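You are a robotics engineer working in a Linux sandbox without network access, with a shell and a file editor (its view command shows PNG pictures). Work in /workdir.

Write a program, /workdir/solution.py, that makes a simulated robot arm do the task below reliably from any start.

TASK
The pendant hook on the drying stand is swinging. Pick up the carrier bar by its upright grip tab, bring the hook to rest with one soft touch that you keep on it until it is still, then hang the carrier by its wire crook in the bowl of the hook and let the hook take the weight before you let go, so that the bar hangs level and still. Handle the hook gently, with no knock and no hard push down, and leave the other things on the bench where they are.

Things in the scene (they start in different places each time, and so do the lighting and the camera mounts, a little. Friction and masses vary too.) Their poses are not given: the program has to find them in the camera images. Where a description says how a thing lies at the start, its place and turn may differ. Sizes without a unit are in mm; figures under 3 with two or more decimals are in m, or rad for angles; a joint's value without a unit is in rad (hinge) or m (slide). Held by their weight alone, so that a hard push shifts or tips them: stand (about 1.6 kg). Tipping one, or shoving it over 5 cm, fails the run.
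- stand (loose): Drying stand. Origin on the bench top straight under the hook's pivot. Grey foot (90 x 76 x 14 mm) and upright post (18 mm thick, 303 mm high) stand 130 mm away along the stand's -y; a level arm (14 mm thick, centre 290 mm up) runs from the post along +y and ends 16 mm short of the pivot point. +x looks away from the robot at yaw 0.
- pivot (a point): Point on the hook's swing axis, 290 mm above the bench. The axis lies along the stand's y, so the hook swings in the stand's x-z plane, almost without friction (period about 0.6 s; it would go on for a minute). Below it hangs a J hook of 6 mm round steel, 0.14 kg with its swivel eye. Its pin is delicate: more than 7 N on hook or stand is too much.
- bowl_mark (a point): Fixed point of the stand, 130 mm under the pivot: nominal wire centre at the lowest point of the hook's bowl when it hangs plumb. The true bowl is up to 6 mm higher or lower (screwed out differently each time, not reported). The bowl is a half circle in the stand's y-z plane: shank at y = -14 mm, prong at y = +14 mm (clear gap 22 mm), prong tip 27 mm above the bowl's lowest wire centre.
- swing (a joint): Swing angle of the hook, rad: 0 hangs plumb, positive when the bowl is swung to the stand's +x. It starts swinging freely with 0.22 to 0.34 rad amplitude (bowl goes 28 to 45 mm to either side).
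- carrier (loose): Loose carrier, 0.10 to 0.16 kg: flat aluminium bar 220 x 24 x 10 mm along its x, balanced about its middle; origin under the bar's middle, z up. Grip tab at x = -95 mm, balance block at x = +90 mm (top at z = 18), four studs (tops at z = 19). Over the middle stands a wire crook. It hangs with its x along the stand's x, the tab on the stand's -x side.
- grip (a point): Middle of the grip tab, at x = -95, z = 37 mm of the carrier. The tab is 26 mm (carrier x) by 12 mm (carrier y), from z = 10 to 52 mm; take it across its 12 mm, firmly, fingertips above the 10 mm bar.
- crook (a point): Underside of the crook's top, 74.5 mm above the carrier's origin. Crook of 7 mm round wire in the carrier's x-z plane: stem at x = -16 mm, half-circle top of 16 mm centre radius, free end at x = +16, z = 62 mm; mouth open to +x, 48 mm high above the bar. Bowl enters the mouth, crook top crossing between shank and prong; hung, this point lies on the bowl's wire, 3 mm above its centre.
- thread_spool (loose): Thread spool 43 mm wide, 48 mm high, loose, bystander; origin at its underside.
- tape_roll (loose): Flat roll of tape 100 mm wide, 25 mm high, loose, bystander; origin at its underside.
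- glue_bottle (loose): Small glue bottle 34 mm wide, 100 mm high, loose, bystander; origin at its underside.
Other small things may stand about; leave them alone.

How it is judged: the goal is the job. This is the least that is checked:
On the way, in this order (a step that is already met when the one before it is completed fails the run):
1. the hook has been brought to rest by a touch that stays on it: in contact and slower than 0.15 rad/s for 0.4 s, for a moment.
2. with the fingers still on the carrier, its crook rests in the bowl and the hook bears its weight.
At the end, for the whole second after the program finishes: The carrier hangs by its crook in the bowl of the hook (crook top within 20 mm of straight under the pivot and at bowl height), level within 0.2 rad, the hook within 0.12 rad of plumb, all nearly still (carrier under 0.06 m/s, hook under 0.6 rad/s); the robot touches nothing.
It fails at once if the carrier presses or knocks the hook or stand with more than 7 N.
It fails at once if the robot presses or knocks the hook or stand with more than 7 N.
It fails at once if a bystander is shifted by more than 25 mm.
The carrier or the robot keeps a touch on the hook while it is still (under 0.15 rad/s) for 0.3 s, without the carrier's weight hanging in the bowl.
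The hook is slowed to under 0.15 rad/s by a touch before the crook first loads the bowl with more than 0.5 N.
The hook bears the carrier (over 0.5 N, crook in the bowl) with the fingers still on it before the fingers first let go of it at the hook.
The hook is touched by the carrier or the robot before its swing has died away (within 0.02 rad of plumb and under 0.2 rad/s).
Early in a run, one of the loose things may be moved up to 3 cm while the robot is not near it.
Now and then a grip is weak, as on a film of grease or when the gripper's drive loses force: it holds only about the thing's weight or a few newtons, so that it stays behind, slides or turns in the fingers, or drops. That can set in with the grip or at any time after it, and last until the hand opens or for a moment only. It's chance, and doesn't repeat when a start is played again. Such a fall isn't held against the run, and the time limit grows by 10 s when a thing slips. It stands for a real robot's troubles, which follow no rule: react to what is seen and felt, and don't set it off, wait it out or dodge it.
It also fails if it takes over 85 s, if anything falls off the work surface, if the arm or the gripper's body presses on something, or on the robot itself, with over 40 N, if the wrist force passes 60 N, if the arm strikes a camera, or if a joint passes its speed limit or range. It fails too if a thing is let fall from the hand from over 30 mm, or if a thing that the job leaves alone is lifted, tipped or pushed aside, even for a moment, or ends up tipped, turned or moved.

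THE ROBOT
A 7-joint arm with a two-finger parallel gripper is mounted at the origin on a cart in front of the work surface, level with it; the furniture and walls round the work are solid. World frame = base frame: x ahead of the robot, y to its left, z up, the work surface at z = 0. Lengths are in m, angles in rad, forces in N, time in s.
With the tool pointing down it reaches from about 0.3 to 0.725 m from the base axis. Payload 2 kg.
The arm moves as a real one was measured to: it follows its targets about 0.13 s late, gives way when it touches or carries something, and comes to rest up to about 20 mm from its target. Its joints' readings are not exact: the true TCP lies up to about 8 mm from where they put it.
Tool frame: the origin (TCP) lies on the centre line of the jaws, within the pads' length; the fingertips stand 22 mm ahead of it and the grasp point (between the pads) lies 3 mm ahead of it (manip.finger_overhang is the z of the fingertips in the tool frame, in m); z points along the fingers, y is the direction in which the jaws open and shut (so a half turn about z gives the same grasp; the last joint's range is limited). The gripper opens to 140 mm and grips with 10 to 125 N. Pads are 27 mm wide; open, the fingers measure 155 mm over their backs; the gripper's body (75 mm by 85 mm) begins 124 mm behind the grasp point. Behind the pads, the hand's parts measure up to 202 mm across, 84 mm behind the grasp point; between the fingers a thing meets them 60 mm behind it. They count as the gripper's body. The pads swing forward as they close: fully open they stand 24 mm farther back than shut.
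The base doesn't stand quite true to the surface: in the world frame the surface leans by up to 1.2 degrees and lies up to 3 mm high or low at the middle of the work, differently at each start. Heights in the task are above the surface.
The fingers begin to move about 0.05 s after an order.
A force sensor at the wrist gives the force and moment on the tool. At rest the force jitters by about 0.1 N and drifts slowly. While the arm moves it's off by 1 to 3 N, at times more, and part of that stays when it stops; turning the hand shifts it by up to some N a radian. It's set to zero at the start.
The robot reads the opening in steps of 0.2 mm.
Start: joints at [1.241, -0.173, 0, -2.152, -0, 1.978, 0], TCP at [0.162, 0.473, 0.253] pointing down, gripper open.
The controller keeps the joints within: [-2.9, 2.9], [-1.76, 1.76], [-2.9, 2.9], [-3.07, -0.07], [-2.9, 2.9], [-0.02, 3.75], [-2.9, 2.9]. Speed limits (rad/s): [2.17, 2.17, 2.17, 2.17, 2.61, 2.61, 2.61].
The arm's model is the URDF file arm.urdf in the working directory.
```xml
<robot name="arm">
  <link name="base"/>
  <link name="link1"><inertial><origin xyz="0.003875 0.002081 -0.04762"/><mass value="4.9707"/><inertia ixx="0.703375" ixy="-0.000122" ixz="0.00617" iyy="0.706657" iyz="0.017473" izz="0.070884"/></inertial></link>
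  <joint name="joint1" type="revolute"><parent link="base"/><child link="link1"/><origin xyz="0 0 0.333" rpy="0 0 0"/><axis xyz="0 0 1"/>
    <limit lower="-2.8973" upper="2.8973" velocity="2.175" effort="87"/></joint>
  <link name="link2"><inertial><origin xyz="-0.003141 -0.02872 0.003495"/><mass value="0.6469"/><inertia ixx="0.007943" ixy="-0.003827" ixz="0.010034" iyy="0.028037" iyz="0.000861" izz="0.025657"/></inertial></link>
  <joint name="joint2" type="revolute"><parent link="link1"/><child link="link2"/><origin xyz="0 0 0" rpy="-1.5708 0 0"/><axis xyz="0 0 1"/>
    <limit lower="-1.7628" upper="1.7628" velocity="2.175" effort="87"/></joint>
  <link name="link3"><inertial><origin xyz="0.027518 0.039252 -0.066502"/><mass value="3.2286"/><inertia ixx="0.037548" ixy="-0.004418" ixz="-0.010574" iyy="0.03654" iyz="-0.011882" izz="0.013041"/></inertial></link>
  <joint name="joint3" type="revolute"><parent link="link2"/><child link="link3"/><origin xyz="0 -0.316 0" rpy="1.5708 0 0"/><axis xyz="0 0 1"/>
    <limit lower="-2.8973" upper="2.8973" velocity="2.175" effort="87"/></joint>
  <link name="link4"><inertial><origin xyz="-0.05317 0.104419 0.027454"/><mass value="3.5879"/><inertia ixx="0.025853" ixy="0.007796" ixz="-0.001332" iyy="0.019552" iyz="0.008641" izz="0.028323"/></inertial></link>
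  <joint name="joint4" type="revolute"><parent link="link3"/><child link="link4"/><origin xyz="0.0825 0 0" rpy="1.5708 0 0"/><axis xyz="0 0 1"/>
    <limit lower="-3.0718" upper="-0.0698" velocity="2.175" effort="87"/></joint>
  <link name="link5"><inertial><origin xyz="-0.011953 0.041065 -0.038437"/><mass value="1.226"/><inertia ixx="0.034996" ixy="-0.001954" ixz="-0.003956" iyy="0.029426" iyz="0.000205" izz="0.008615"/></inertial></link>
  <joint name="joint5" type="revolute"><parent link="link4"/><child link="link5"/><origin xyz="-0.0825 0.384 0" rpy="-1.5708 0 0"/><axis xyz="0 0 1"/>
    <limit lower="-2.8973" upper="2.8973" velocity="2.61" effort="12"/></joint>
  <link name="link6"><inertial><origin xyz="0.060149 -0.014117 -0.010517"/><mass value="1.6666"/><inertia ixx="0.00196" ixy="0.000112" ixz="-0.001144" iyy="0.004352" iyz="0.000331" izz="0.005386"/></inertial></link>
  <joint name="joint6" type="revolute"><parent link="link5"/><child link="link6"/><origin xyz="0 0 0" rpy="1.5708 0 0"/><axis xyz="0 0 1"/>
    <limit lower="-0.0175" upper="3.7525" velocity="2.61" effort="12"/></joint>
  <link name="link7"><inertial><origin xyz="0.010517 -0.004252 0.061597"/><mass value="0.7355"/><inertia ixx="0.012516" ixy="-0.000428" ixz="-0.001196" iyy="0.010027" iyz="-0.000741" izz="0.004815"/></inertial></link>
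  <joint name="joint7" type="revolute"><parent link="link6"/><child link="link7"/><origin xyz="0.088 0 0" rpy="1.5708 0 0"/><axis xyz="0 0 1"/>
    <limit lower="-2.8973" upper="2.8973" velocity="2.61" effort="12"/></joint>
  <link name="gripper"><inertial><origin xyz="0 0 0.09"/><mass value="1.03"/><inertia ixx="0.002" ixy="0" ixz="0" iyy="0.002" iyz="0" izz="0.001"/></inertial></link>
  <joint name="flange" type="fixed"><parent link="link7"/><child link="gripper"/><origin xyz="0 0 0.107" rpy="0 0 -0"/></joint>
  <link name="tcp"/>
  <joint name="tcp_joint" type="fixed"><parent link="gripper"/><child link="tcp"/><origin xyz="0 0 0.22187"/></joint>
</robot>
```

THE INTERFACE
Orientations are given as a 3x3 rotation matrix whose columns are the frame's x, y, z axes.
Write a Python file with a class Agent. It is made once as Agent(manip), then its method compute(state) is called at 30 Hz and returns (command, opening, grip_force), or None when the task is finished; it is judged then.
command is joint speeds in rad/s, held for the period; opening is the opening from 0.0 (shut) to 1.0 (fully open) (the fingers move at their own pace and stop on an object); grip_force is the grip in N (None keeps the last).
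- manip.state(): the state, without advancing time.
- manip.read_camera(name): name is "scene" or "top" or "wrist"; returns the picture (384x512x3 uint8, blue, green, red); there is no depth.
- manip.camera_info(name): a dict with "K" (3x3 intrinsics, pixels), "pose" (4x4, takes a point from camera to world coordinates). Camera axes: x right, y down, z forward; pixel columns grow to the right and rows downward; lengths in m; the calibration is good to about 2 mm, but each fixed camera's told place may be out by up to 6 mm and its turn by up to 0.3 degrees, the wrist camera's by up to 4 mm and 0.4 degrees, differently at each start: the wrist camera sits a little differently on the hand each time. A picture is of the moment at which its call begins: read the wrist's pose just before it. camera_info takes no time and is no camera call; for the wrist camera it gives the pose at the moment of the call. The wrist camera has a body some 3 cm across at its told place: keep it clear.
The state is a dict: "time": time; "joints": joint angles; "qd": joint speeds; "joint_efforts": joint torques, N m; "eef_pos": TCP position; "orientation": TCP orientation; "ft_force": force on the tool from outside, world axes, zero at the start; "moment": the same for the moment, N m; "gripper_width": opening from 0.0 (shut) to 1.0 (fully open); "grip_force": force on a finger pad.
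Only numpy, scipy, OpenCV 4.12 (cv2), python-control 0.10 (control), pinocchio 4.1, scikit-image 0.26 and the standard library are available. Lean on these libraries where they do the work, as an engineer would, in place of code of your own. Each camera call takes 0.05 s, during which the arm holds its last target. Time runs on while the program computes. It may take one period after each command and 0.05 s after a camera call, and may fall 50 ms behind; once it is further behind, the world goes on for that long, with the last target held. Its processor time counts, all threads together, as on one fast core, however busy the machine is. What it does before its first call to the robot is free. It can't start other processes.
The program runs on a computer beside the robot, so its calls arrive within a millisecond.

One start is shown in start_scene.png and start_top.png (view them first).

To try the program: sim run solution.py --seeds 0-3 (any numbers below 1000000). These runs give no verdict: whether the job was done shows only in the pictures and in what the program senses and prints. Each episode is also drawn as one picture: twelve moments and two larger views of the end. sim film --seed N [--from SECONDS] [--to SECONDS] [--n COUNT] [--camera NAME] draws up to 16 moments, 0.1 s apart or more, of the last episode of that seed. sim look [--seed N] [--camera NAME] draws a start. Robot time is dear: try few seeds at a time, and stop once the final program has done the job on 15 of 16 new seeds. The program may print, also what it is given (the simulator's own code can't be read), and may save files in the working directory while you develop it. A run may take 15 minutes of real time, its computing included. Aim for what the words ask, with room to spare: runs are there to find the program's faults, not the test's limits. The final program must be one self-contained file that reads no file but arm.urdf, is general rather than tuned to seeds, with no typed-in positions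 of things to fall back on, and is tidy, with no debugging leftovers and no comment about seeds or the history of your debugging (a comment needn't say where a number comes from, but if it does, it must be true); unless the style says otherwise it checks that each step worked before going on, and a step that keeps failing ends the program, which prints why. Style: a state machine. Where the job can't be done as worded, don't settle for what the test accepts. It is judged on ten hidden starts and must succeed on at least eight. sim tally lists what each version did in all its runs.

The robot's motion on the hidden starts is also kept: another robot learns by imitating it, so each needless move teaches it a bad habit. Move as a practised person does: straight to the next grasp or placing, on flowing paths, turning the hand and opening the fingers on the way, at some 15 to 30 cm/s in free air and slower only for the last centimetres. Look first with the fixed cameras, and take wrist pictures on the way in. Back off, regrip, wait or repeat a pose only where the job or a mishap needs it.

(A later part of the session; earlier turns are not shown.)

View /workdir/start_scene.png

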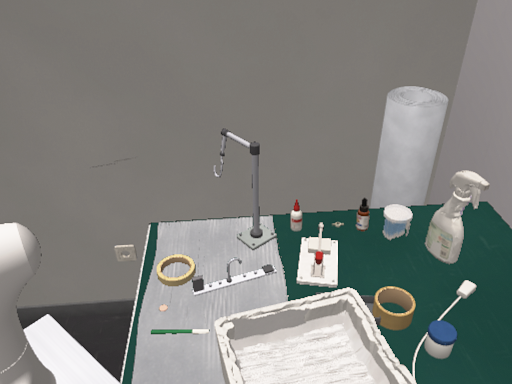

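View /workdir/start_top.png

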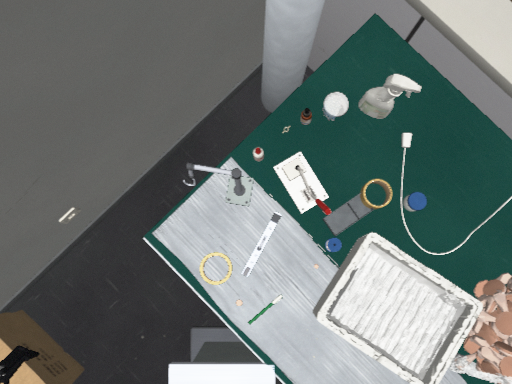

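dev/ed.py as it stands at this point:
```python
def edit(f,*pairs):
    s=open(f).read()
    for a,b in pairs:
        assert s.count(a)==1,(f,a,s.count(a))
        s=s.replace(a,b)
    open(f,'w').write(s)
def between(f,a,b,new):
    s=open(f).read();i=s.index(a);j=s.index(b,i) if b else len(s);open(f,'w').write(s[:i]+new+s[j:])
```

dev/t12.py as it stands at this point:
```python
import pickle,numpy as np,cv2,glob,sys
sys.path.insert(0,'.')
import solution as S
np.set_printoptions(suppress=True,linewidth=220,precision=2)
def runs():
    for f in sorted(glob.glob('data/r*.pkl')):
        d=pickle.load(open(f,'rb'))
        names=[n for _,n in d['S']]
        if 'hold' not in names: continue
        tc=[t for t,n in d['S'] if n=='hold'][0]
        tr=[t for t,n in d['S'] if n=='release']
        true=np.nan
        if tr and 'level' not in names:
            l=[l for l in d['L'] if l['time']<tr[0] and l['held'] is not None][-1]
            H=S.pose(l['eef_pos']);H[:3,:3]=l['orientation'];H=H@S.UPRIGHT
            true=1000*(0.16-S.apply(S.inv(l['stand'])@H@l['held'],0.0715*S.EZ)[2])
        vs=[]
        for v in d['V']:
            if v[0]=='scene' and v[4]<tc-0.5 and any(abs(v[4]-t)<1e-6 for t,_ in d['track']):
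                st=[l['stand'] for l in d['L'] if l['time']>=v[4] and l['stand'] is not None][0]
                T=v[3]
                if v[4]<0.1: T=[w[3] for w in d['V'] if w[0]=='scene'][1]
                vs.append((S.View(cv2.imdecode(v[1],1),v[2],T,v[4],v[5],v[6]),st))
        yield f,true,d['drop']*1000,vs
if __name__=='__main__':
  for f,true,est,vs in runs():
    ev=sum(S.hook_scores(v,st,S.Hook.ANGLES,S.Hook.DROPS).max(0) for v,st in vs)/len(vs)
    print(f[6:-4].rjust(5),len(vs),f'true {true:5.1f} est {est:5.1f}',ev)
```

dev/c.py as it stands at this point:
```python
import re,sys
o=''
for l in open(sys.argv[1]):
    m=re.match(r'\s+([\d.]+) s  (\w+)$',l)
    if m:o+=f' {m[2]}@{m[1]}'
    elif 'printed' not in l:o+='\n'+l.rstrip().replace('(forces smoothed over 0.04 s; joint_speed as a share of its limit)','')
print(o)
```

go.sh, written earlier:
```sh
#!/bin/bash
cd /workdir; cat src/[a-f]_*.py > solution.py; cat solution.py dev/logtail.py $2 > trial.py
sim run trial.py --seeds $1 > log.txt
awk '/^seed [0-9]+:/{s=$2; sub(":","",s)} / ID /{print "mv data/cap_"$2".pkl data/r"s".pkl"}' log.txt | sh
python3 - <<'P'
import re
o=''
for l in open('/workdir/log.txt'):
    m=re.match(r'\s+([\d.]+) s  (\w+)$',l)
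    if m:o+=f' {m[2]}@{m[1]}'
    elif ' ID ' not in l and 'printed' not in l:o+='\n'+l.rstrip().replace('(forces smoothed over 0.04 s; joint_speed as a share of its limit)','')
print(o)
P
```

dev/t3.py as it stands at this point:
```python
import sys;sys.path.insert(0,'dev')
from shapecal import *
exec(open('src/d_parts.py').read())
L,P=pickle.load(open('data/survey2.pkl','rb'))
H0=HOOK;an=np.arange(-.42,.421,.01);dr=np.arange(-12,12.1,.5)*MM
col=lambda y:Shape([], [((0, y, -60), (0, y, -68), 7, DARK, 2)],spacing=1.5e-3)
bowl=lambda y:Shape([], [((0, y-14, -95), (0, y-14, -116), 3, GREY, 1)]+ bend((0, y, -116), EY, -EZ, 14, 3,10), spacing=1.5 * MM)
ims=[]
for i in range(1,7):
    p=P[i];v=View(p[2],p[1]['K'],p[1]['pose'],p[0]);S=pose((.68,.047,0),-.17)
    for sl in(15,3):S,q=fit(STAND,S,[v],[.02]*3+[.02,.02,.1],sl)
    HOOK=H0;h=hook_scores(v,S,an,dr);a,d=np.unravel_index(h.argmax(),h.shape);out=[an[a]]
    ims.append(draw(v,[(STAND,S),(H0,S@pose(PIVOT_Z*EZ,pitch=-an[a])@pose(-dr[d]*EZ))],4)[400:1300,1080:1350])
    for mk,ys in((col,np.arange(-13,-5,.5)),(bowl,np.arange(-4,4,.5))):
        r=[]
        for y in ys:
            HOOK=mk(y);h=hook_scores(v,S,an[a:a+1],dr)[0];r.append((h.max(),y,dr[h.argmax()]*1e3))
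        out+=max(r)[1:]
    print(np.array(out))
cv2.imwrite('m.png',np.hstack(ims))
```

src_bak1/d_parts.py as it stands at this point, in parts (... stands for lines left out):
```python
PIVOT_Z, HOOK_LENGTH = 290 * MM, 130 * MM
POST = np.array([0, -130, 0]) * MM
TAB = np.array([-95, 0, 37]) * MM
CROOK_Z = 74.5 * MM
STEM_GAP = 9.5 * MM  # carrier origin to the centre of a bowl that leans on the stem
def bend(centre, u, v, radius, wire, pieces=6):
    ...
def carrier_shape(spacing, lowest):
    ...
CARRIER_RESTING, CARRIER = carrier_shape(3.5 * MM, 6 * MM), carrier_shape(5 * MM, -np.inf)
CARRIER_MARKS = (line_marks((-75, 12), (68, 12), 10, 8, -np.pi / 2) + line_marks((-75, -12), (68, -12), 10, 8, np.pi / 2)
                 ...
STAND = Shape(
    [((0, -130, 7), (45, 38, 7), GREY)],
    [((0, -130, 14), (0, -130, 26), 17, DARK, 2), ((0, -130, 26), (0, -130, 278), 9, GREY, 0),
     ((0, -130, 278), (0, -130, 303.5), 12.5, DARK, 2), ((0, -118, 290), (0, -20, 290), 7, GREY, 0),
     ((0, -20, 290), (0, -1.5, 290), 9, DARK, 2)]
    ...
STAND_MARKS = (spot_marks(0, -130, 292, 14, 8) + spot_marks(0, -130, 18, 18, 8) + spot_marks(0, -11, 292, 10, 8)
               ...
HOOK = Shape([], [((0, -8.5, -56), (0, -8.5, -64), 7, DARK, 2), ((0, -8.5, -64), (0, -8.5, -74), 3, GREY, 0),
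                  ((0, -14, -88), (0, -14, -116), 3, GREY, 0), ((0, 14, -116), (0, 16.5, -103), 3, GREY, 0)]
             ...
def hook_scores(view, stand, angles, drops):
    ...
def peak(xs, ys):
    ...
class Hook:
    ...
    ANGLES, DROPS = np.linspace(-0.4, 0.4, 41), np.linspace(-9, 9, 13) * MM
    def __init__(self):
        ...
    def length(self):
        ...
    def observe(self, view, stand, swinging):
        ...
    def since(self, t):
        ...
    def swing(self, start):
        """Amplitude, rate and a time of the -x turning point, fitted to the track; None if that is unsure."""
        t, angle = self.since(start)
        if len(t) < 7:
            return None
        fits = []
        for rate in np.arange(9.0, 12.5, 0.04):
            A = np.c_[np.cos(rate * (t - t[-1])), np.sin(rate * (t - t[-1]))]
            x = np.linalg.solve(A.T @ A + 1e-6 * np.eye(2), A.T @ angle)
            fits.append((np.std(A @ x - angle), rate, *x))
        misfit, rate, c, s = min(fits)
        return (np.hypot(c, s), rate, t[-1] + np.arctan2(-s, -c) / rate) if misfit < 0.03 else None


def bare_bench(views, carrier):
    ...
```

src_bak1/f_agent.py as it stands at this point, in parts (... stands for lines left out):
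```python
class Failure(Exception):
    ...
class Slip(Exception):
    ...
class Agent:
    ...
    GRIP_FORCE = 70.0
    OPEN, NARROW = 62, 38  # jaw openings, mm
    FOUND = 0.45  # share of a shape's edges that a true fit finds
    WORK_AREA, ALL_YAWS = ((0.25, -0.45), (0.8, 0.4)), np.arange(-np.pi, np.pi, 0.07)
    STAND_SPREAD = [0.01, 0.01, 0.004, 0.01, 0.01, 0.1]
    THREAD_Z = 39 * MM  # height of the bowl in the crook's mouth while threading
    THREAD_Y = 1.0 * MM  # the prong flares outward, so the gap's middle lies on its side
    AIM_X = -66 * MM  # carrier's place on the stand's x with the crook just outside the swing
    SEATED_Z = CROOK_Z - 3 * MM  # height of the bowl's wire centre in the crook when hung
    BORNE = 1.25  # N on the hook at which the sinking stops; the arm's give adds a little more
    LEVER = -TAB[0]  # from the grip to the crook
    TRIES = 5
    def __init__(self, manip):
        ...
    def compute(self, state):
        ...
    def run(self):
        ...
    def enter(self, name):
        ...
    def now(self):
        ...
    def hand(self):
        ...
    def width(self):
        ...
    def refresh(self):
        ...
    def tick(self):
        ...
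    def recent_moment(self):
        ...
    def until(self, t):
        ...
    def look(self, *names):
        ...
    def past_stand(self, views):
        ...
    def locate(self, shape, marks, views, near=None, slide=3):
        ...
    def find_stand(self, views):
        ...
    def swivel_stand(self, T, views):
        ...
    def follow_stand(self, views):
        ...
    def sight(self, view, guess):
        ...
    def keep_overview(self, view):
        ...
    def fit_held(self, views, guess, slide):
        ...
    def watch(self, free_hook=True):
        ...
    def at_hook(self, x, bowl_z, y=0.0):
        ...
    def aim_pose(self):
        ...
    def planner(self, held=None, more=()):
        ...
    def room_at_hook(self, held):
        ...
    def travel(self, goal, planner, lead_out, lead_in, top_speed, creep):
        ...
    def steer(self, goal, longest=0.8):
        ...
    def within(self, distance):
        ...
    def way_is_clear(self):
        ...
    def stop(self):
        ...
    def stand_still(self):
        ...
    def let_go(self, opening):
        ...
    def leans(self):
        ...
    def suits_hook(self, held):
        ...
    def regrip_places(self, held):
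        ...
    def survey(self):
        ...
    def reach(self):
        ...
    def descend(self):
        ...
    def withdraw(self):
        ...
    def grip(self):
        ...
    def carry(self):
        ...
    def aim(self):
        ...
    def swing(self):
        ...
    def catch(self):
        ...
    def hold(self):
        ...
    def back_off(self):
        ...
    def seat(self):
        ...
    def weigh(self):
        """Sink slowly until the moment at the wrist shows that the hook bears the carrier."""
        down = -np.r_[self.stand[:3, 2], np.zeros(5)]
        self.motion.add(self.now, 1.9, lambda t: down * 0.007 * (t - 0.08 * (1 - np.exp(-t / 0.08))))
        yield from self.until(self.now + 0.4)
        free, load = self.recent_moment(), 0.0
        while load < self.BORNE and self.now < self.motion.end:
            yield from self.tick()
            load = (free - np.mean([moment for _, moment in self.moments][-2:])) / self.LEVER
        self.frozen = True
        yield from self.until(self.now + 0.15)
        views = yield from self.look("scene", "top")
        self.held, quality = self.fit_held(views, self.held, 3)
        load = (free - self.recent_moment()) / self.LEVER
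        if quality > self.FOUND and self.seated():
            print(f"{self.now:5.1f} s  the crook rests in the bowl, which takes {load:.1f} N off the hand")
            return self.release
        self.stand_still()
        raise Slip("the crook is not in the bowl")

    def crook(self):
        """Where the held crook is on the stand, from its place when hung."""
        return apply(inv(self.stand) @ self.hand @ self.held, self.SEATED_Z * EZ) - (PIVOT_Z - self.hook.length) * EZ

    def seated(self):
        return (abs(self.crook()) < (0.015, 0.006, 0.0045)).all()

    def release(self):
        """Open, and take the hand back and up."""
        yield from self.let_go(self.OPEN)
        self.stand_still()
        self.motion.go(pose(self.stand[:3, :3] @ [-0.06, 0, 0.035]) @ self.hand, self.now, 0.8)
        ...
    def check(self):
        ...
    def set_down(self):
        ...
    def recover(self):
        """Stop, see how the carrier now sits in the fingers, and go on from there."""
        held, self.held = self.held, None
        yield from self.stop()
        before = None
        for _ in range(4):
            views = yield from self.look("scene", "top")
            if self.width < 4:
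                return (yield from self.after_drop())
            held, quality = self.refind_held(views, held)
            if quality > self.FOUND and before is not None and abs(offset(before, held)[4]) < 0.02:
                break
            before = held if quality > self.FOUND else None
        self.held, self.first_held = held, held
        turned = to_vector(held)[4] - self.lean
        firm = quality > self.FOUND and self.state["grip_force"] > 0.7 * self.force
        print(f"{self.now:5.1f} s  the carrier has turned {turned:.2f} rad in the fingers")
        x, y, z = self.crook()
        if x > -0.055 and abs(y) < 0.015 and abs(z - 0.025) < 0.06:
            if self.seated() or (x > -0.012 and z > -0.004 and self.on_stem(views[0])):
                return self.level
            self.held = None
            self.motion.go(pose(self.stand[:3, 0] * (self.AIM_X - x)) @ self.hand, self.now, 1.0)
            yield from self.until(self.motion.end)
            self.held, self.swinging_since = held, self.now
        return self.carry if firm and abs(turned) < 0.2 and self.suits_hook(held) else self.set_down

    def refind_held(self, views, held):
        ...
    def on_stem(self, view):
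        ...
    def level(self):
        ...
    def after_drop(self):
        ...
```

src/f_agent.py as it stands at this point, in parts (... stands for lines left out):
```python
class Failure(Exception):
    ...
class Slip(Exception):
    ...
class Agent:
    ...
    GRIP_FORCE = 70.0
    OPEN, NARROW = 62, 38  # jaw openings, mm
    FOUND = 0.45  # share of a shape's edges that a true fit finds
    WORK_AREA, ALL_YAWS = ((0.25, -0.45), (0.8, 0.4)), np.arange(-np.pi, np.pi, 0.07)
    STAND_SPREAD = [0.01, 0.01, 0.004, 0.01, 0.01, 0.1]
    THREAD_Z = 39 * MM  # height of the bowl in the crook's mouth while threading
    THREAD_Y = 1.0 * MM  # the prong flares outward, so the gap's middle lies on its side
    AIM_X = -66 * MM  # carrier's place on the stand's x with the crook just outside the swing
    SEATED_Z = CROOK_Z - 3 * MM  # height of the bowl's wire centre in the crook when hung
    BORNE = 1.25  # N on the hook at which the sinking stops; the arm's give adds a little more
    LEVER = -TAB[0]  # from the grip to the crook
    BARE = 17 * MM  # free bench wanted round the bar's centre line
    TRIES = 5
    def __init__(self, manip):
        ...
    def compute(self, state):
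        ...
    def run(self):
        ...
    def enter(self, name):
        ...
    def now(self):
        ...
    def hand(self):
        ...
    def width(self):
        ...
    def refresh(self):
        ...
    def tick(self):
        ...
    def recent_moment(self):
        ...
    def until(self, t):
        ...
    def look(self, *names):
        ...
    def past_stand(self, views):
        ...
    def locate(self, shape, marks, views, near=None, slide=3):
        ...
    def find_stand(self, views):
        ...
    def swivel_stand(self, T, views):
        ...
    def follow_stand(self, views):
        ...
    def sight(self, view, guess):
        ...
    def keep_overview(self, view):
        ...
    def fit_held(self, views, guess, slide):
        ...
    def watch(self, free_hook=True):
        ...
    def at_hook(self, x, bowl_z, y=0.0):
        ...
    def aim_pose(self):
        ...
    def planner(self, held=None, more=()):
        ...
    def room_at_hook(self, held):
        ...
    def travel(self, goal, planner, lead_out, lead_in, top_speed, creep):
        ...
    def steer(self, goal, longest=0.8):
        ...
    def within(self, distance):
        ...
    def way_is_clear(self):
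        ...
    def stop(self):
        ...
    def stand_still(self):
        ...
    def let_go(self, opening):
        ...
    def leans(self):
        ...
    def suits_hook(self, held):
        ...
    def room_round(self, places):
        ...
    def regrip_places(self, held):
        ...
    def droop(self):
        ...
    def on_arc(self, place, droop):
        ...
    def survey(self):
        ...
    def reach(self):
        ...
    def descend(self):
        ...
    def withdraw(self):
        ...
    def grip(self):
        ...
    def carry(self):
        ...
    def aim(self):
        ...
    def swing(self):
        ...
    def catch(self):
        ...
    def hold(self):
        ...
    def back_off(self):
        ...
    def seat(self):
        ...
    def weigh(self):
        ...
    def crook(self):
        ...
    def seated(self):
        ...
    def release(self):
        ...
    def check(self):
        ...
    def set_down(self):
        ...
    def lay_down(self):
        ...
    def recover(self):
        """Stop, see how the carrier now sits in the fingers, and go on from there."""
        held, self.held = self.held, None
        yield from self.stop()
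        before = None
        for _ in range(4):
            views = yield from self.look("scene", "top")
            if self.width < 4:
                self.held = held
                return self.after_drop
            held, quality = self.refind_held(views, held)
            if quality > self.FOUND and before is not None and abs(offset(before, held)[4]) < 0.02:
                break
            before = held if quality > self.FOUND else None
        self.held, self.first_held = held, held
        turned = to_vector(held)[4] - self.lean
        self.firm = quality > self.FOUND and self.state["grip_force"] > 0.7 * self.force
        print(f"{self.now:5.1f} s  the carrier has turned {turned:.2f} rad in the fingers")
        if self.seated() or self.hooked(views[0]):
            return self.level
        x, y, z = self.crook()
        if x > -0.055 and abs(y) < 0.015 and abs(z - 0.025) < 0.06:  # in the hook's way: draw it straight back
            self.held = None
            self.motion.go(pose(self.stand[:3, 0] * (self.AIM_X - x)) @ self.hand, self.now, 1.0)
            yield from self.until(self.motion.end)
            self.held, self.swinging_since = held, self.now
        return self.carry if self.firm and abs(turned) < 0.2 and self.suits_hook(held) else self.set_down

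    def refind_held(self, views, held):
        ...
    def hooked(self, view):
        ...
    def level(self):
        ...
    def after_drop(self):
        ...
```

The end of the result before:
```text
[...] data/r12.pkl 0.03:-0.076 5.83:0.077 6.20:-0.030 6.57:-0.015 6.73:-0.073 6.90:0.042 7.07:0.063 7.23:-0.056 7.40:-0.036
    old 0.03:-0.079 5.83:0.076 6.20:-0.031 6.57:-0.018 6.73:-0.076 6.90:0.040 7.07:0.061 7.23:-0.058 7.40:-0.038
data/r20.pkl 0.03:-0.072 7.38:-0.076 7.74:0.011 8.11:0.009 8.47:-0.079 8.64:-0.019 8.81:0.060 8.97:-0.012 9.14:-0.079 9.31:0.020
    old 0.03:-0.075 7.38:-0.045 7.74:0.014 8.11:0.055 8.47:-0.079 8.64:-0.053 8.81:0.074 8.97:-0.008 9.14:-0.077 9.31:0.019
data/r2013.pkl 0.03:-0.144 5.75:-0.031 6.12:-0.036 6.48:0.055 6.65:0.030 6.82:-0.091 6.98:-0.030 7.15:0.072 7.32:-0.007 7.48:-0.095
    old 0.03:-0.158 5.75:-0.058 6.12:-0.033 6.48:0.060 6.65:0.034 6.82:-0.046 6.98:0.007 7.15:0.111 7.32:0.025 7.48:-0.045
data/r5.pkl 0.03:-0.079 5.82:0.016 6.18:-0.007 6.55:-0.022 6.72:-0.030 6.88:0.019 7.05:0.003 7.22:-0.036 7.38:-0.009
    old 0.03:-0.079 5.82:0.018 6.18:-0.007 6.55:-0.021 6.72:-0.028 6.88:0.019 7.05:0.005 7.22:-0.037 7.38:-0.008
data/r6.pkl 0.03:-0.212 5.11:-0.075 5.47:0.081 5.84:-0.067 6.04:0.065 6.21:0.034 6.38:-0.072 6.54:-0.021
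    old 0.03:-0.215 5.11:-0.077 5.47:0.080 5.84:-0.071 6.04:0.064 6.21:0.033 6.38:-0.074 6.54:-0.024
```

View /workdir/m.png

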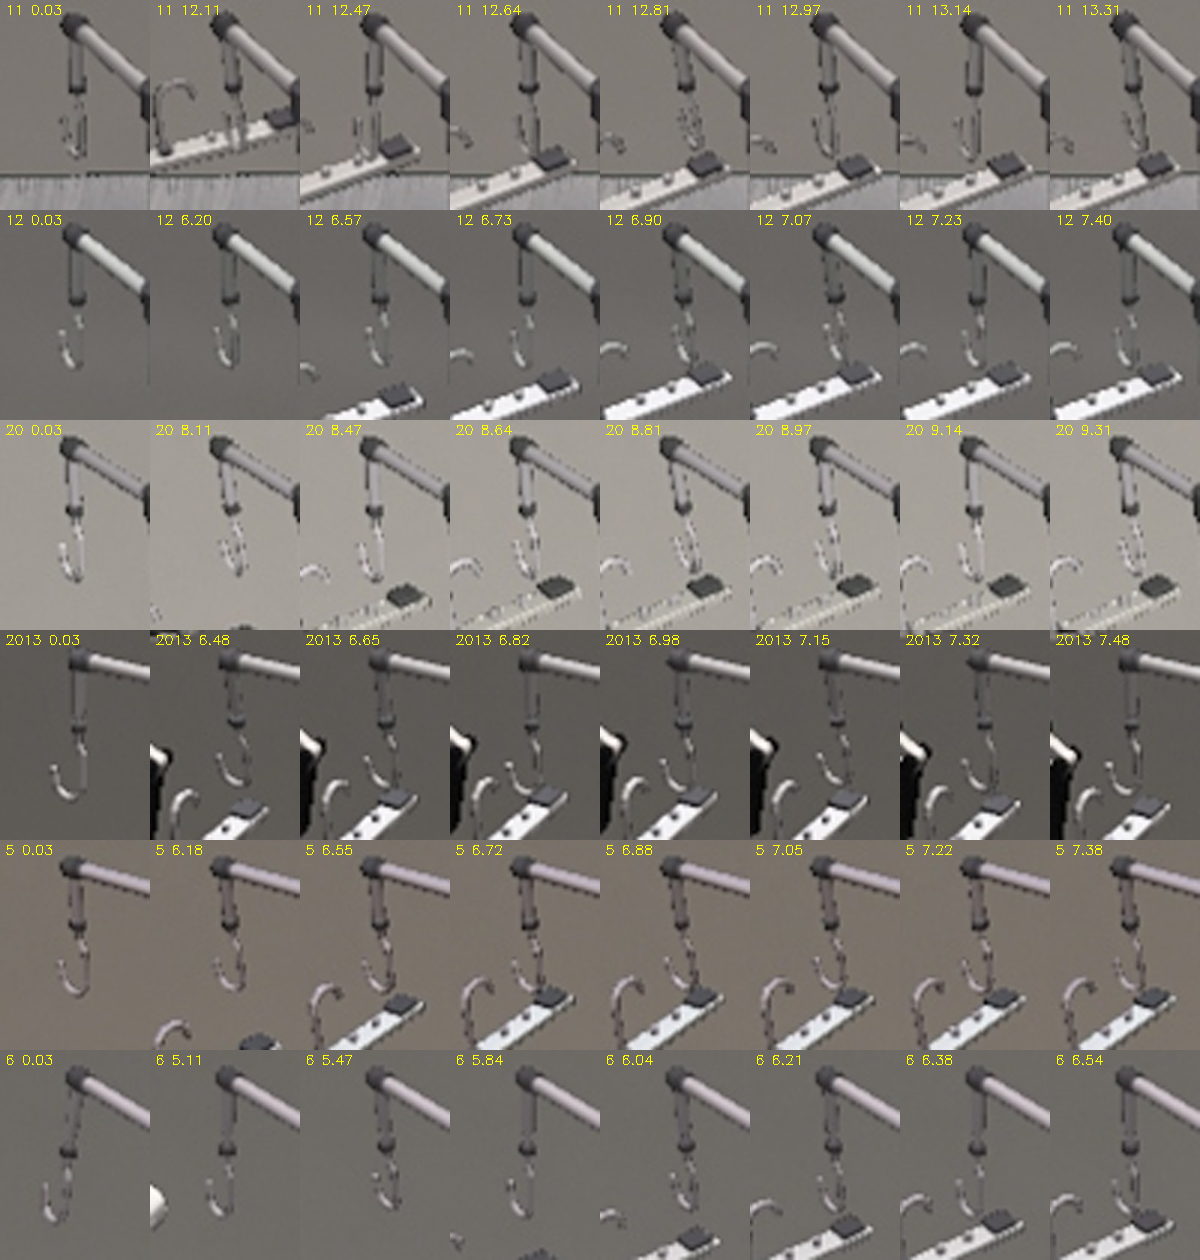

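```bash
cd /workdir && python3 - <<'P'
import sys; sys.path.insert(0,'dev')
from ed import *
edit('src/d_parts.py',("t, angle = self.since(start)\n","t, angle = self.since(start)[:, -8:]\n"))
edit('src/f_agent.py',
("        if quality > self.FOUND and self.seated():\n","        if quality > self.FOUND and self.seated(0.011 if load > 0.6 else 0.0045):\n"),
('''    def seated(self):
        return (abs(self.crook()) < (0.015, 0.006, 0.0045)).all()
''','''    def seated(self, height=0.0045):
        """Whether the cameras put the crook in the bowl, to within `height`."""
        return (abs(self.crook()) < (0.015, 0.006, height)).all()
'''),
('''        self.held, self.first_held = held, held
''','''        unmoved = abs(offset(self.first_held, held)[4]) < 0.03
        self.held, self.first_held = held, held
'''),
('''        if self.seated() or self.hooked(views[0]):
''','''        if self.stilled and unmoved and self.seated(0.014):  # no slip: the bowl is not at the height that was seen
            self.hook.drop -= self.crook()[2]
        if self.seated() or self.hooked(views[0]):
'''))
P
dev/go.sh 2013
for e in 0.009 -0.008; do cat > dev/inj.py <<P

_B2=Agent
class Agent(_B2):
    def enter(s,n):
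        if n=='hold': s.hook.drop+=$e
        super().enter(n)
P
dev/go.sh 2003 dev/inj.py; python3 - <<'P'
import pickle,numpy as np
d=pickle.load(open('/workdir/data/r2003.pkl','rb'))
t0=[t for t,n in d['S'] if n=='seat'][0]; t1=[t for t,n in d['S'] if n=='check'][0]
m=np.array([l['moment']@l['orientation'][:,1] for l in d['L'] if t0<l['time']<t1]); print('peak load from moment',abs(m-m[0]).max()/0.095)
P
done
```

```text

seed 2013: ran (16.3 s, 0.68 s of it while the program computed)
  peaks : {'wrist_N': 5.01, 'joint_speed': 0.42} survey@0.0 reach@0.2 descend@2.7 grip@4.0 carry@4.5
      4.9 s  slip: the grip has lost its force recover@4.9
      5.5 s  the carrier has turned 0.14 rad in the fingers carry@5.5 aim@7.2 catch@8.1 hold@9.9 seat@10.8 weigh@12.1
     13.5 s  the crook rests in the bowl, which takes 1.7 N off the hand release@13.5 check@14.2
     14.9 s  done: the carrier hangs 0.01 rad off level, moving 0.022 m/s
seed 2013 drawn, picture: /workdir/pics/film_75_2013.png
1 run

seed 2003: ran (16.39 s, 0.57 s of it while the program computed)
  peaks : {'wrist_N': 4.77, 'joint_speed': 0.33} survey@0.0 reach@0.2 descend@2.8 grip@4.1 carry@4.5 aim@6.3 catch@6.8 hold@8.3 seat@9.1
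     10.2 s  slip: a jolt at the wrist recover@10.2
     10.8 s  the carrier has turned -0.02 rad in the fingers level@10.8 weigh@12.2
     13.7 s  the crook rests in the bowl, which takes 1.6 N off the hand release@13.7 check@14.3
     15.0 s  done: the carrier hangs 0.02 rad off level, moving 0.012 m/s
seed 2003 drawn, picture: /workdir/pics/film_76_2003.png
1 run
peak load from moment 2.798088103550739

seed 2003: ran (38.07 s, 0.75 s of it while the program computed)
  peaks : {'wrist_N': 4.77, 'joint_speed': 0.33} survey@0.0 reach@0.2 descend@2.7 grip@4.1 carry@4.5
      4.8 s  slip: the grip has lost its force recover@4.8
      5.5 s  the carrier has turned 0.12 rad in the fingers carry@5.5 aim@7.2 catch@7.7 hold@9.2
    the hook is not resting on the stem back_off@12.2 aim@13.4 catch@14.5 hold@16.3
    the hook is not resting on the stem back_off@18.5 aim@19.7 catch@20.8 hold@22.6
    the hook is not resting on the stem back_off@23.4 aim@24.6 catch@25.8 hold@27.5
    the hook is not resting on the stem back_off@29.2 aim@30.4 catch@31.6 hold@33.3
    the hook is not resting on the stem back_off@35.0 aim@36.2
     36.2 s  giving up: 'aim' was tried 5 times without the job getting done
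seed 2003 drawn, picture: /workdir/pics/film_77_2003.png
1 run
Traceback (most recent call last):
  File "<stdin>", line 3, in <module>
IndexError: list index out of range
```

```bash
cd /workdir && python3 - <<'P'
import sys; sys.path.insert(0,'dev')
from t12 import *
d=pickle.load(open('data/r2003.pkl','rb'))
th=[t for t,n in d['S'] if n=='hold'][0]
l0=[l for l in d['L'] if l['time']<th-.1][-1]
for e in (0,-0.002,0.002,-0.004,0.004,-0.008):
    g=S.Hook(); g.drop=l0['drop']+e
    for v in d['V']:
        if v[0]=='scene' and th<v[4]<th+2: g.observe(S.View(cv2.imdecode(v[1],1),v[2],v[3],v[4],v[5],v[6]),l0['stand'],False)
    print(e,np.array([a for _,a in g.track]))
P
cat > dev/inj.py <<P

_B2=Agent
class Agent(_B2):
    def enter(s,n):
        if n=='seat': s.hook.drop+=-0.008
        super().enter(n)
P
dev/go.sh 2003 dev/inj.py
```

```text
0 [0.08 0.08 0.08 0.08 0.08 0.08 0.08 0.08 0.08 0.08 0.08 0.08]
-0.002 [0.08 0.08 0.08 0.08 0.08 0.08 0.08 0.08 0.08 0.08 0.08 0.08]
0.002 [0.08 0.08 0.08 0.08 0.08 0.08 0.08 0.08 0.08 0.08 0.08 0.08]
-0.004 [ 0.07 -0.   -0.    0.    0.   -0.   -0.   -0.   -0.    0.   -0.    0.  ]
0.004 [0.08 0.08 0.08 0.08 0.08 0.08 0.07 0.08 0.08 0.08 0.08 0.08]
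-0.008 [ 0.01  0.18  0.01  0.08  0.08  0.18 -0.25 -0.    0.3  -0.24 -0.24 -0.  ]

seed 2003: ran (17.26 s, 0.61 s of it while the program computed)
  peaks : {'wrist_N': 5.73, 'joint_speed': 0.33} survey@0.0 reach@0.2 descend@2.7 grip@4.1 carry@4.5
      4.6 s  slip: the grip has lost its force recover@4.6
      5.2 s  the carrier has turned 0.00 rad in the fingers set_down@5.2 lay_down@5.2 grip@5.6 carry@6.0 aim@7.8 catch@8.3 hold@10.1 seat@10.9 weigh@12.3
     14.6 s  the crook rests in the bowl, which takes 0.8 N off the hand release@14.6 check@15.2
     15.9 s  done: the carrier hangs 0.01 rad off level, moving 0.013 m/s
seed 2003 drawn, picture: /workdir/pics/film_78_2003.png
1 run
```

```bash
cd /workdir && cat src/[a-f]_*.py > solution.py; awk 'length>120' solution.py; md5sum solution.py; sim run solution.py --seeds 3001-3005 > w1.txt; python3 dev/c.py w1.txt
```

```text
1bfcb3c5ba65d55c4406aa95a552ddb5  solution.py

seed 3001: ran (24.44 s, 1.04 s of it while the program computed)
  peaks : {'wrist_N': 2.91, 'joint_speed': 0.45} survey@0.0 reach@0.2 descend@3.3 grip@4.7 set_down@5.1 lay_down@5.6 withdraw@9.2 survey@9.8 reach@10.0 descend@10.0 grip@12.6 carry@13.0 aim@14.8 catch@15.5 hold@16.8 seat@17.6 weigh@19.0
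     20.1 s  the crook rests in the bowl, which takes 1.7 N off the hand release@20.1 check@20.8
     23.1 s  done: the carrier hangs 0.01 rad off level, moving 0.023 m/s
seed 3002: ran (14.42 s, 0.53 s of it while the program computed)
  peaks : {'wrist_N': 3.54, 'joint_speed': 0.44} survey@0.0 reach@0.2 descend@2.8 grip@4.1 carry@4.5 aim@6.3 catch@7.0 hold@8.0 seat@8.8 weigh@10.1
     11.4 s  the crook rests in the bowl, which takes 1.6 N off the hand release@11.4 check@12.1
     13.1 s  done: the carrier hangs 0.02 rad off level, moving 0.018 m/s
seed 3003: ran (14.69 s, 0.47 s of it while the program computed)
  peaks : {'wrist_N': 3.65, 'joint_speed': 0.38} survey@0.0 reach@0.2 descend@2.7 grip@4.1 carry@4.5 aim@6.7 catch@7.4 hold@8.6 seat@9.4 weigh@10.8
     12.1 s  the crook rests in the bowl, which takes 1.7 N off the hand release@12.1 check@12.7
     13.4 s  done: the carrier hangs 0.01 rad off level, moving 0.018 m/s
seed 3004: ran (16.12 s, 0.64 s of it while the program computed)
  peaks : {'wrist_N': 3.54, 'joint_speed': 0.42} survey@0.0 reach@0.2 descend@2.9 grip@4.2 carry@4.6 aim@6.8 catch@7.5 hold@8.9 seat@10.1 weigh@11.4
     12.5 s  the crook rests in the bowl, which takes 1.7 N off the hand release@12.5 check@13.2
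     14.8 s  done: the carrier hangs 0.01 rad off level, moving 0.024 m/s
seed 3005: ran (14.99 s, 0.44 s of it while the program computed)
  peaks : {'wrist_N': 4.26, 'joint_speed': 0.4} survey@0.0 reach@0.2 descend@2.8 grip@4.1 carry@4.5 aim@6.7 catch@7.4 hold@8.8 seat@9.7 weigh@11.0
     12.4 s  the crook rests in the bowl, which takes 1.6 N off the hand release@12.4 check@13.0
     13.7 s  done: the carrier hangs 0.01 rad off level, moving 0.014 m/s
seed 3001 drawn, picture: /workdir/pics/film_83_3001.png
seed 3002 drawn, picture: /workdir/pics/film_83_3002.png
seed 3003 drawn, picture: /workdir/pics/film_83_3003.png
seed 3004 drawn, picture: /workdir/pics/film_83_3004.png
seed 3005 drawn, picture: /workdir/pics/film_83_3005.png
5 run
```

```bash
cd /workdir && sim run solution.py --seeds 3006-3010 > w2.txt; python3 dev/c.py w2.txt
```

View /workdir/pics/film_83_3001.png

```text

seed 3006: ran (13.76 s, 0.51 s of it while the program computed)
  peaks : {'wrist_N': 2.88, 'joint_speed': 0.44} survey@0.0 reach@0.2 descend@2.8 grip@4.0 carry@4.5 aim@5.9 catch@6.6 hold@7.9 seat@8.7 weigh@10.1
     11.1 s  the crook rests in the bowl, which takes 1.8 N off the hand release@11.1 check@11.8
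     12.5 s  done: the carrier hangs 0.02 rad off level, moving 0.015 m/s
seed 3007: ran (14.37 s, 0.58 s of it while the program computed)
  peaks : {'wrist_N': 5.02, 'joint_speed': 0.4} survey@0.0 reach@0.2 descend@2.8 grip@4.2 carry@4.6 aim@6.4 catch@7.0 hold@7.9
    the hand hides the hook; going on after a timed hold seat@9.2 weigh@10.6
     11.7 s  the crook rests in the bowl, which takes 1.6 N off the hand release@11.7 check@12.4
     13.1 s  done: the carrier hangs 0.02 rad off level, moving 0.021 m/s
seed 3008: ran (14.15 s, 0.63 s of it while the program computed)
  peaks : {'wrist_N': 5.19, 'joint_speed': 0.34} survey@0.0 reach@0.2 descend@2.9 grip@4.2 carry@4.5 aim@6.4 catch@6.9 hold@8.0 seat@8.8 weigh@10.2
     11.5 s  the crook rests in the bowl, which takes 1.7 N off the hand release@11.5 check@12.2
     12.8 s  done: the carrier hangs 0.01 rad off level, moving 0.021 m/s
seed 3009: ran (15.39 s, 0.54 s of it while the program computed)
  peaks : {'wrist_N': 2.93, 'joint_speed': 0.39} survey@0.0 reach@0.2 descend@2.9 grip@4.2 carry@4.6 aim@6.8 catch@7.5 hold@9.2 seat@10.1 weigh@11.4
     12.8 s  the crook rests in the bowl, which takes 1.8 N off the hand release@12.8 check@13.4
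     14.1 s  done: the carrier hangs 0.01 rad off level, moving 0.018 m/s
seed 3010: ran (14.57 s, 0.46 s of it while the program computed)
  peaks : {'wrist_N': 3.38, 'joint_speed': 0.37} survey@0.0 reach@0.2 descend@2.8 grip@4.2 carry@4.5 aim@6.7 catch@7.2 hold@8.4 seat@9.2 weigh@10.6
     11.9 s  the crook rests in the bowl, which takes 1.6 N off the hand release@11.9 check@12.6
     13.3 s  done: the carrier hangs 0.01 rad off level, moving 0.018 m/s
seed 3006 drawn, picture: /workdir/pics/film_88_3006.png
seed 3007 drawn, picture: /workdir/pics/film_88_3007.png
seed 3008 drawn, picture: /workdir/pics/film_88_3008.png
seed 3009 drawn, picture: /workdir/pics/film_88_3009.png
seed 3010 drawn, picture: /workdir/pics/film_88_3010.png
5 run
```

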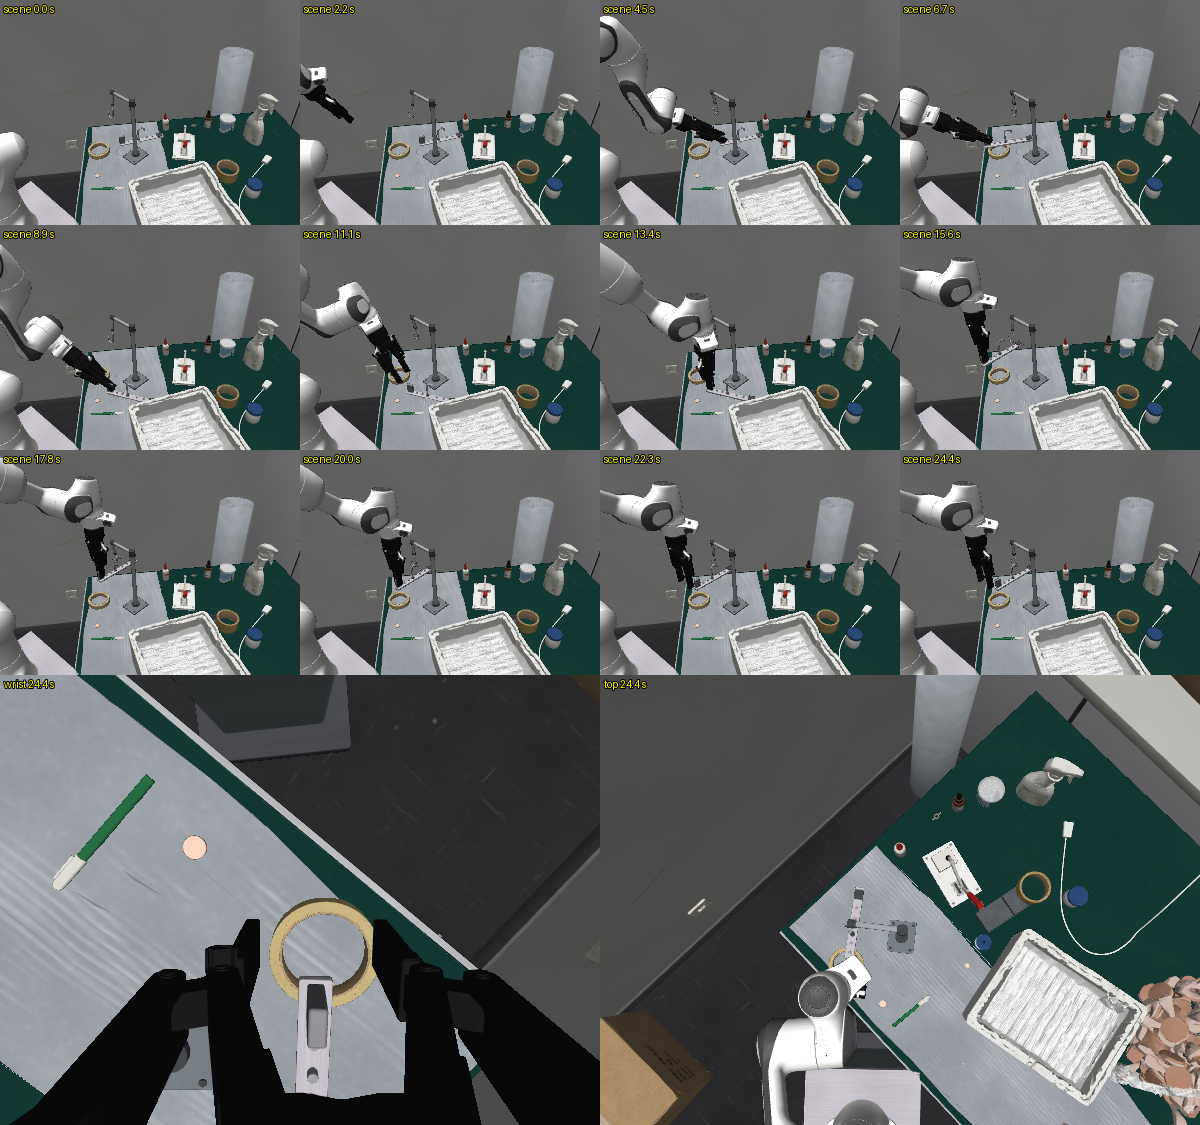

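```bash
cd /workdir && sim run solution.py --seeds 3011-3016 > w3.txt; python3 dev/c.py w3.txt; md5sum solution.py; sim tally | tail -25
```

```text

seed 3011: ran (14.97 s, 0.46 s of it while the program computed)
  peaks : {'wrist_N': 4.63, 'joint_speed': 0.42} survey@0.0 reach@0.2 descend@2.7 grip@4.0 carry@4.4 aim@6.2 catch@7.0 hold@8.9 seat@9.7 weigh@11.1
     12.3 s  the crook rests in the bowl, which takes 1.7 N off the hand release@12.3 check@13.0
     13.7 s  done: the carrier hangs 0.00 rad off level, moving 0.016 m/s
seed 3012: ran (15.22 s, 0.53 s of it while the program computed)
  peaks : {'wrist_N': 3.92, 'joint_speed': 0.38} survey@0.0 reach@0.2 descend@2.7 grip@4.1 carry@4.5 aim@6.3
      6.6 s  slip: the carrier is not where it was in the fingers recover@6.6
      7.2 s  the carrier has turned 0.11 rad in the fingers carry@7.2 aim@7.6 catch@7.8 hold@9.2 seat@10.0 weigh@11.3
     12.6 s  the crook rests in the bowl, which takes 1.6 N off the hand release@12.6 check@13.2
     13.9 s  done: the carrier hangs 0.03 rad off level, moving 0.018 m/s
seed 3013: ran (15.24 s, 0.49 s of it while the program computed)
  peaks : {'wrist_N': 3.33, 'joint_speed': 0.4} survey@0.0 reach@0.2 descend@2.8 grip@4.2 carry@4.6 aim@6.7 catch@7.4 hold@8.8 seat@9.7 weigh@11.0
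     12.3 s  the crook rests in the bowl, which takes 1.7 N off the hand release@12.3 check@12.9
     13.9 s  done: the carrier hangs 0.01 rad off level, moving 0.018 m/s
seed 3014: ran (14.89 s, 0.47 s of it while the program computed)
  peaks : {'wrist_N': 3.29, 'joint_speed': 0.4} survey@0.0 reach@0.2 descend@2.8 grip@4.2 carry@4.6 aim@6.4 catch@7.0 hold@8.0
    the hand hides the hook; going on after a timed hold seat@9.3 weigh@10.7
     11.9 s  the crook rests in the bowl, which takes 1.7 N off the hand release@11.9 check@12.6
     13.6 s  done: the carrier hangs 0.00 rad off level, moving 0.020 m/s
seed 3015: ran (14.42 s, 0.47 s of it while the program computed)
  peaks : {'wrist_N': 3.29, 'joint_speed': 0.33} survey@0.0 reach@0.2 descend@2.7 grip@4.0 carry@4.4 aim@6.2 catch@6.9 hold@8.1 seat@8.9 weigh@10.3
     11.8 s  the crook rests in the bowl, which takes 1.6 N off the hand release@11.8 check@12.4
     13.1 s  done: the carrier hangs 0.01 rad off level, moving 0.014 m/s
seed 3016: ran (15.36 s, 0.47 s of it while the program computed)
  peaks : {'wrist_N': 5.33, 'joint_speed': 0.37} survey@0.0 reach@0.2 descend@2.8 grip@4.2 carry@4.6 aim@6.8 catch@7.3 hold@9.2 seat@10.1 weigh@11.4
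     12.7 s  the crook rests in the bowl, which takes 1.8 N off the hand release@12.7 check@13.4
     14.1 s  done: the carrier hangs 0.01 rad off level, moving 0.012 m/s
seed 3011 drawn, picture: /workdir/pics/film_94_3011.png
seed 3012 drawn, picture: /workdir/pics/film_94_3012.png
seed 3013 drawn, picture: /workdir/pics/film_94_3013.png
seed 3014 drawn, picture: /workdir/pics/film_94_3014.png
seed 3015 drawn, picture: /workdir/pics/film_94_3015.png
seed 3016 drawn, picture: /workdir/pics/film_94_3016.png
6 run
1bfcb3c5ba65d55c4406aa95a552ddb5  solution.py
versions 1-21: 52 runs
version 22, trial.py: 1 runs, on seeds 21; peak wrist force 11 N, highest fall 2 mm, largest shift of a thing to be left alone 0 mm
version 23, trial.py: 1 runs, on seeds 22; peak wrist force 6 N, highest fall 0 mm, largest shift of a thing to be left alone 7 mm
version 24, trial.py: 1 runs, on seeds 21; peak wrist force 5 N, highest fall 0 mm, largest shift of a thing to be left alone 0 mm
version 25, trial.py: 1 runs, on seeds 23; peak wrist force 6 N, highest fall 0 mm, largest shift of a thing to be left alone 0 mm
version 26, trial.py: 1 runs, on seeds 24; peak wrist force 5 N, highest fall 0 mm, largest shift of a thing to be left alone 0 mm
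version 27, solution.py: 16 runs, on seeds 2001-2016; peak wrist force 7 N, highest fall 0 mm, largest shift of a thing to be left alone 0 mm
version 28, trial.py: 1 runs, on seeds 2013; peak wrist force 5 N, highest fall 0 mm, largest shift of a thing to be left alone 0 mm
version 29, trial.py: 1 runs, on seeds 2013; peak wrist force 5 N, highest fall 0 mm, largest shift of a thing to be left alone 0 mm
version 30, trial.py: 1 runs, on seeds 2003; peak wrist force 5 N, highest fall 0 mm, largest shift of a thing to be left alone 0 mm
version 31, trial.py: 1 runs, on seeds 2003; peak wrist force 5 N, highest fall 0 mm, largest shift of a thing to be left alone 0 mm
version 32, trial.py: 1 runs, on seeds 2003; peak wrist force 6 N, highest fall 0 mm, largest shift of a thing to be left alone 0 mm
version 33, solution.py as it stands: 16 runs, on seeds 3001-3016; peak wrist force 5 N, highest fall 0 mm, largest shift of a thing to be left alone 0 mm
```

```bash
cd /workdir && python3 - <<'P'
import cv2,glob,numpy as np
ims=[]
for s in range(3001,3017):
    im=cv2.imread(glob.glob(f'pics/film_*_{s}.png')[0])[450:675,900:1200][40:170,50:200]
    c=cv2.resize(im,None,fx=2,fy=2,interpolation=cv2.INTER_CUBIC); cv2.putText(c,str(s),(230,20),0,.6,(0,255,255),2); ims.append(c)
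cv2.imwrite('m.png',np.vstack([np.hstack(ims[i:i+4]) for i in range(0,16,4)]))
P
sim tally | head -8; grep -n -i 'seed\|debug\|open(\|pickle' solution.py; wc -l solution.py
```

View /workdir/m.png

```text
versions 1-21: 52 runs
version 22, trial.py: 1 runs, on seeds 21; peak wrist force 11 N, highest fall 2 mm, largest shift of a thing to be left alone 0 mm
version 23, trial.py: 1 runs, on seeds 22; peak wrist force 6 N, highest fall 0 mm, largest shift of a thing to be left alone 7 mm
version 24, trial.py: 1 runs, on seeds 21; peak wrist force 5 N, highest fall 0 mm, largest shift of a thing to be left alone 0 mm
version 25, trial.py: 1 runs, on seeds 23; peak wrist force 6 N, highest fall 0 mm, largest shift of a thing to be left alone 0 mm
version 26, trial.py: 1 runs, on seeds 24; peak wrist force 5 N, highest fall 0 mm, largest shift of a thing to be left alone 0 mm
version 27, solution.py: 16 runs, on seeds 2001-2016; peak wrist force 7 N, highest fall 0 mm, largest shift of a thing to be left alone 0 mm
version 28, trial.py: 1 runs, on seeds 2013; peak wrist force 5 N, highest fall 0 mm, largest shift of a thing to be left alone 0 mm
1552 solution.py
```

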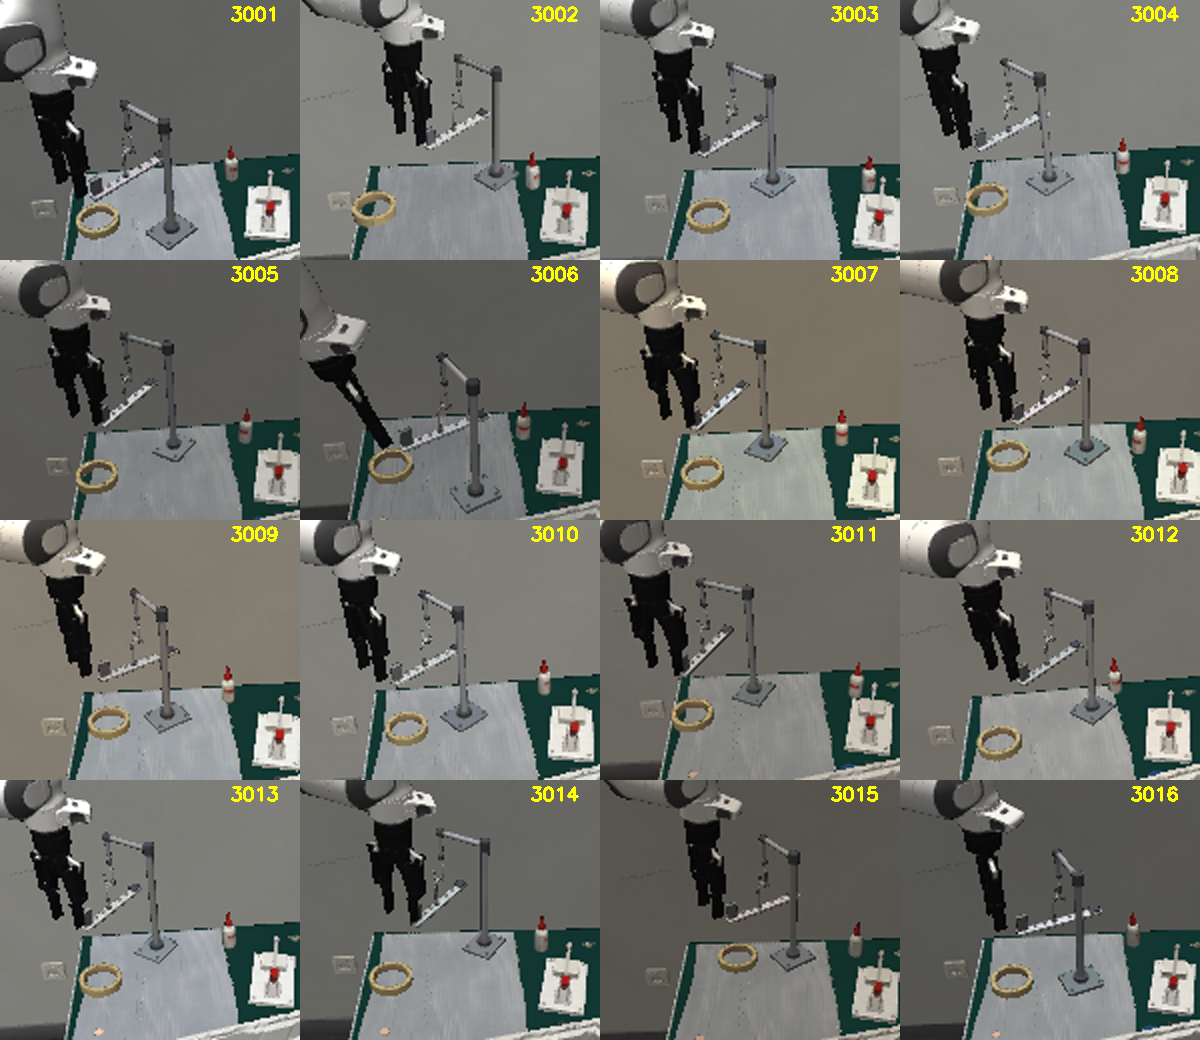

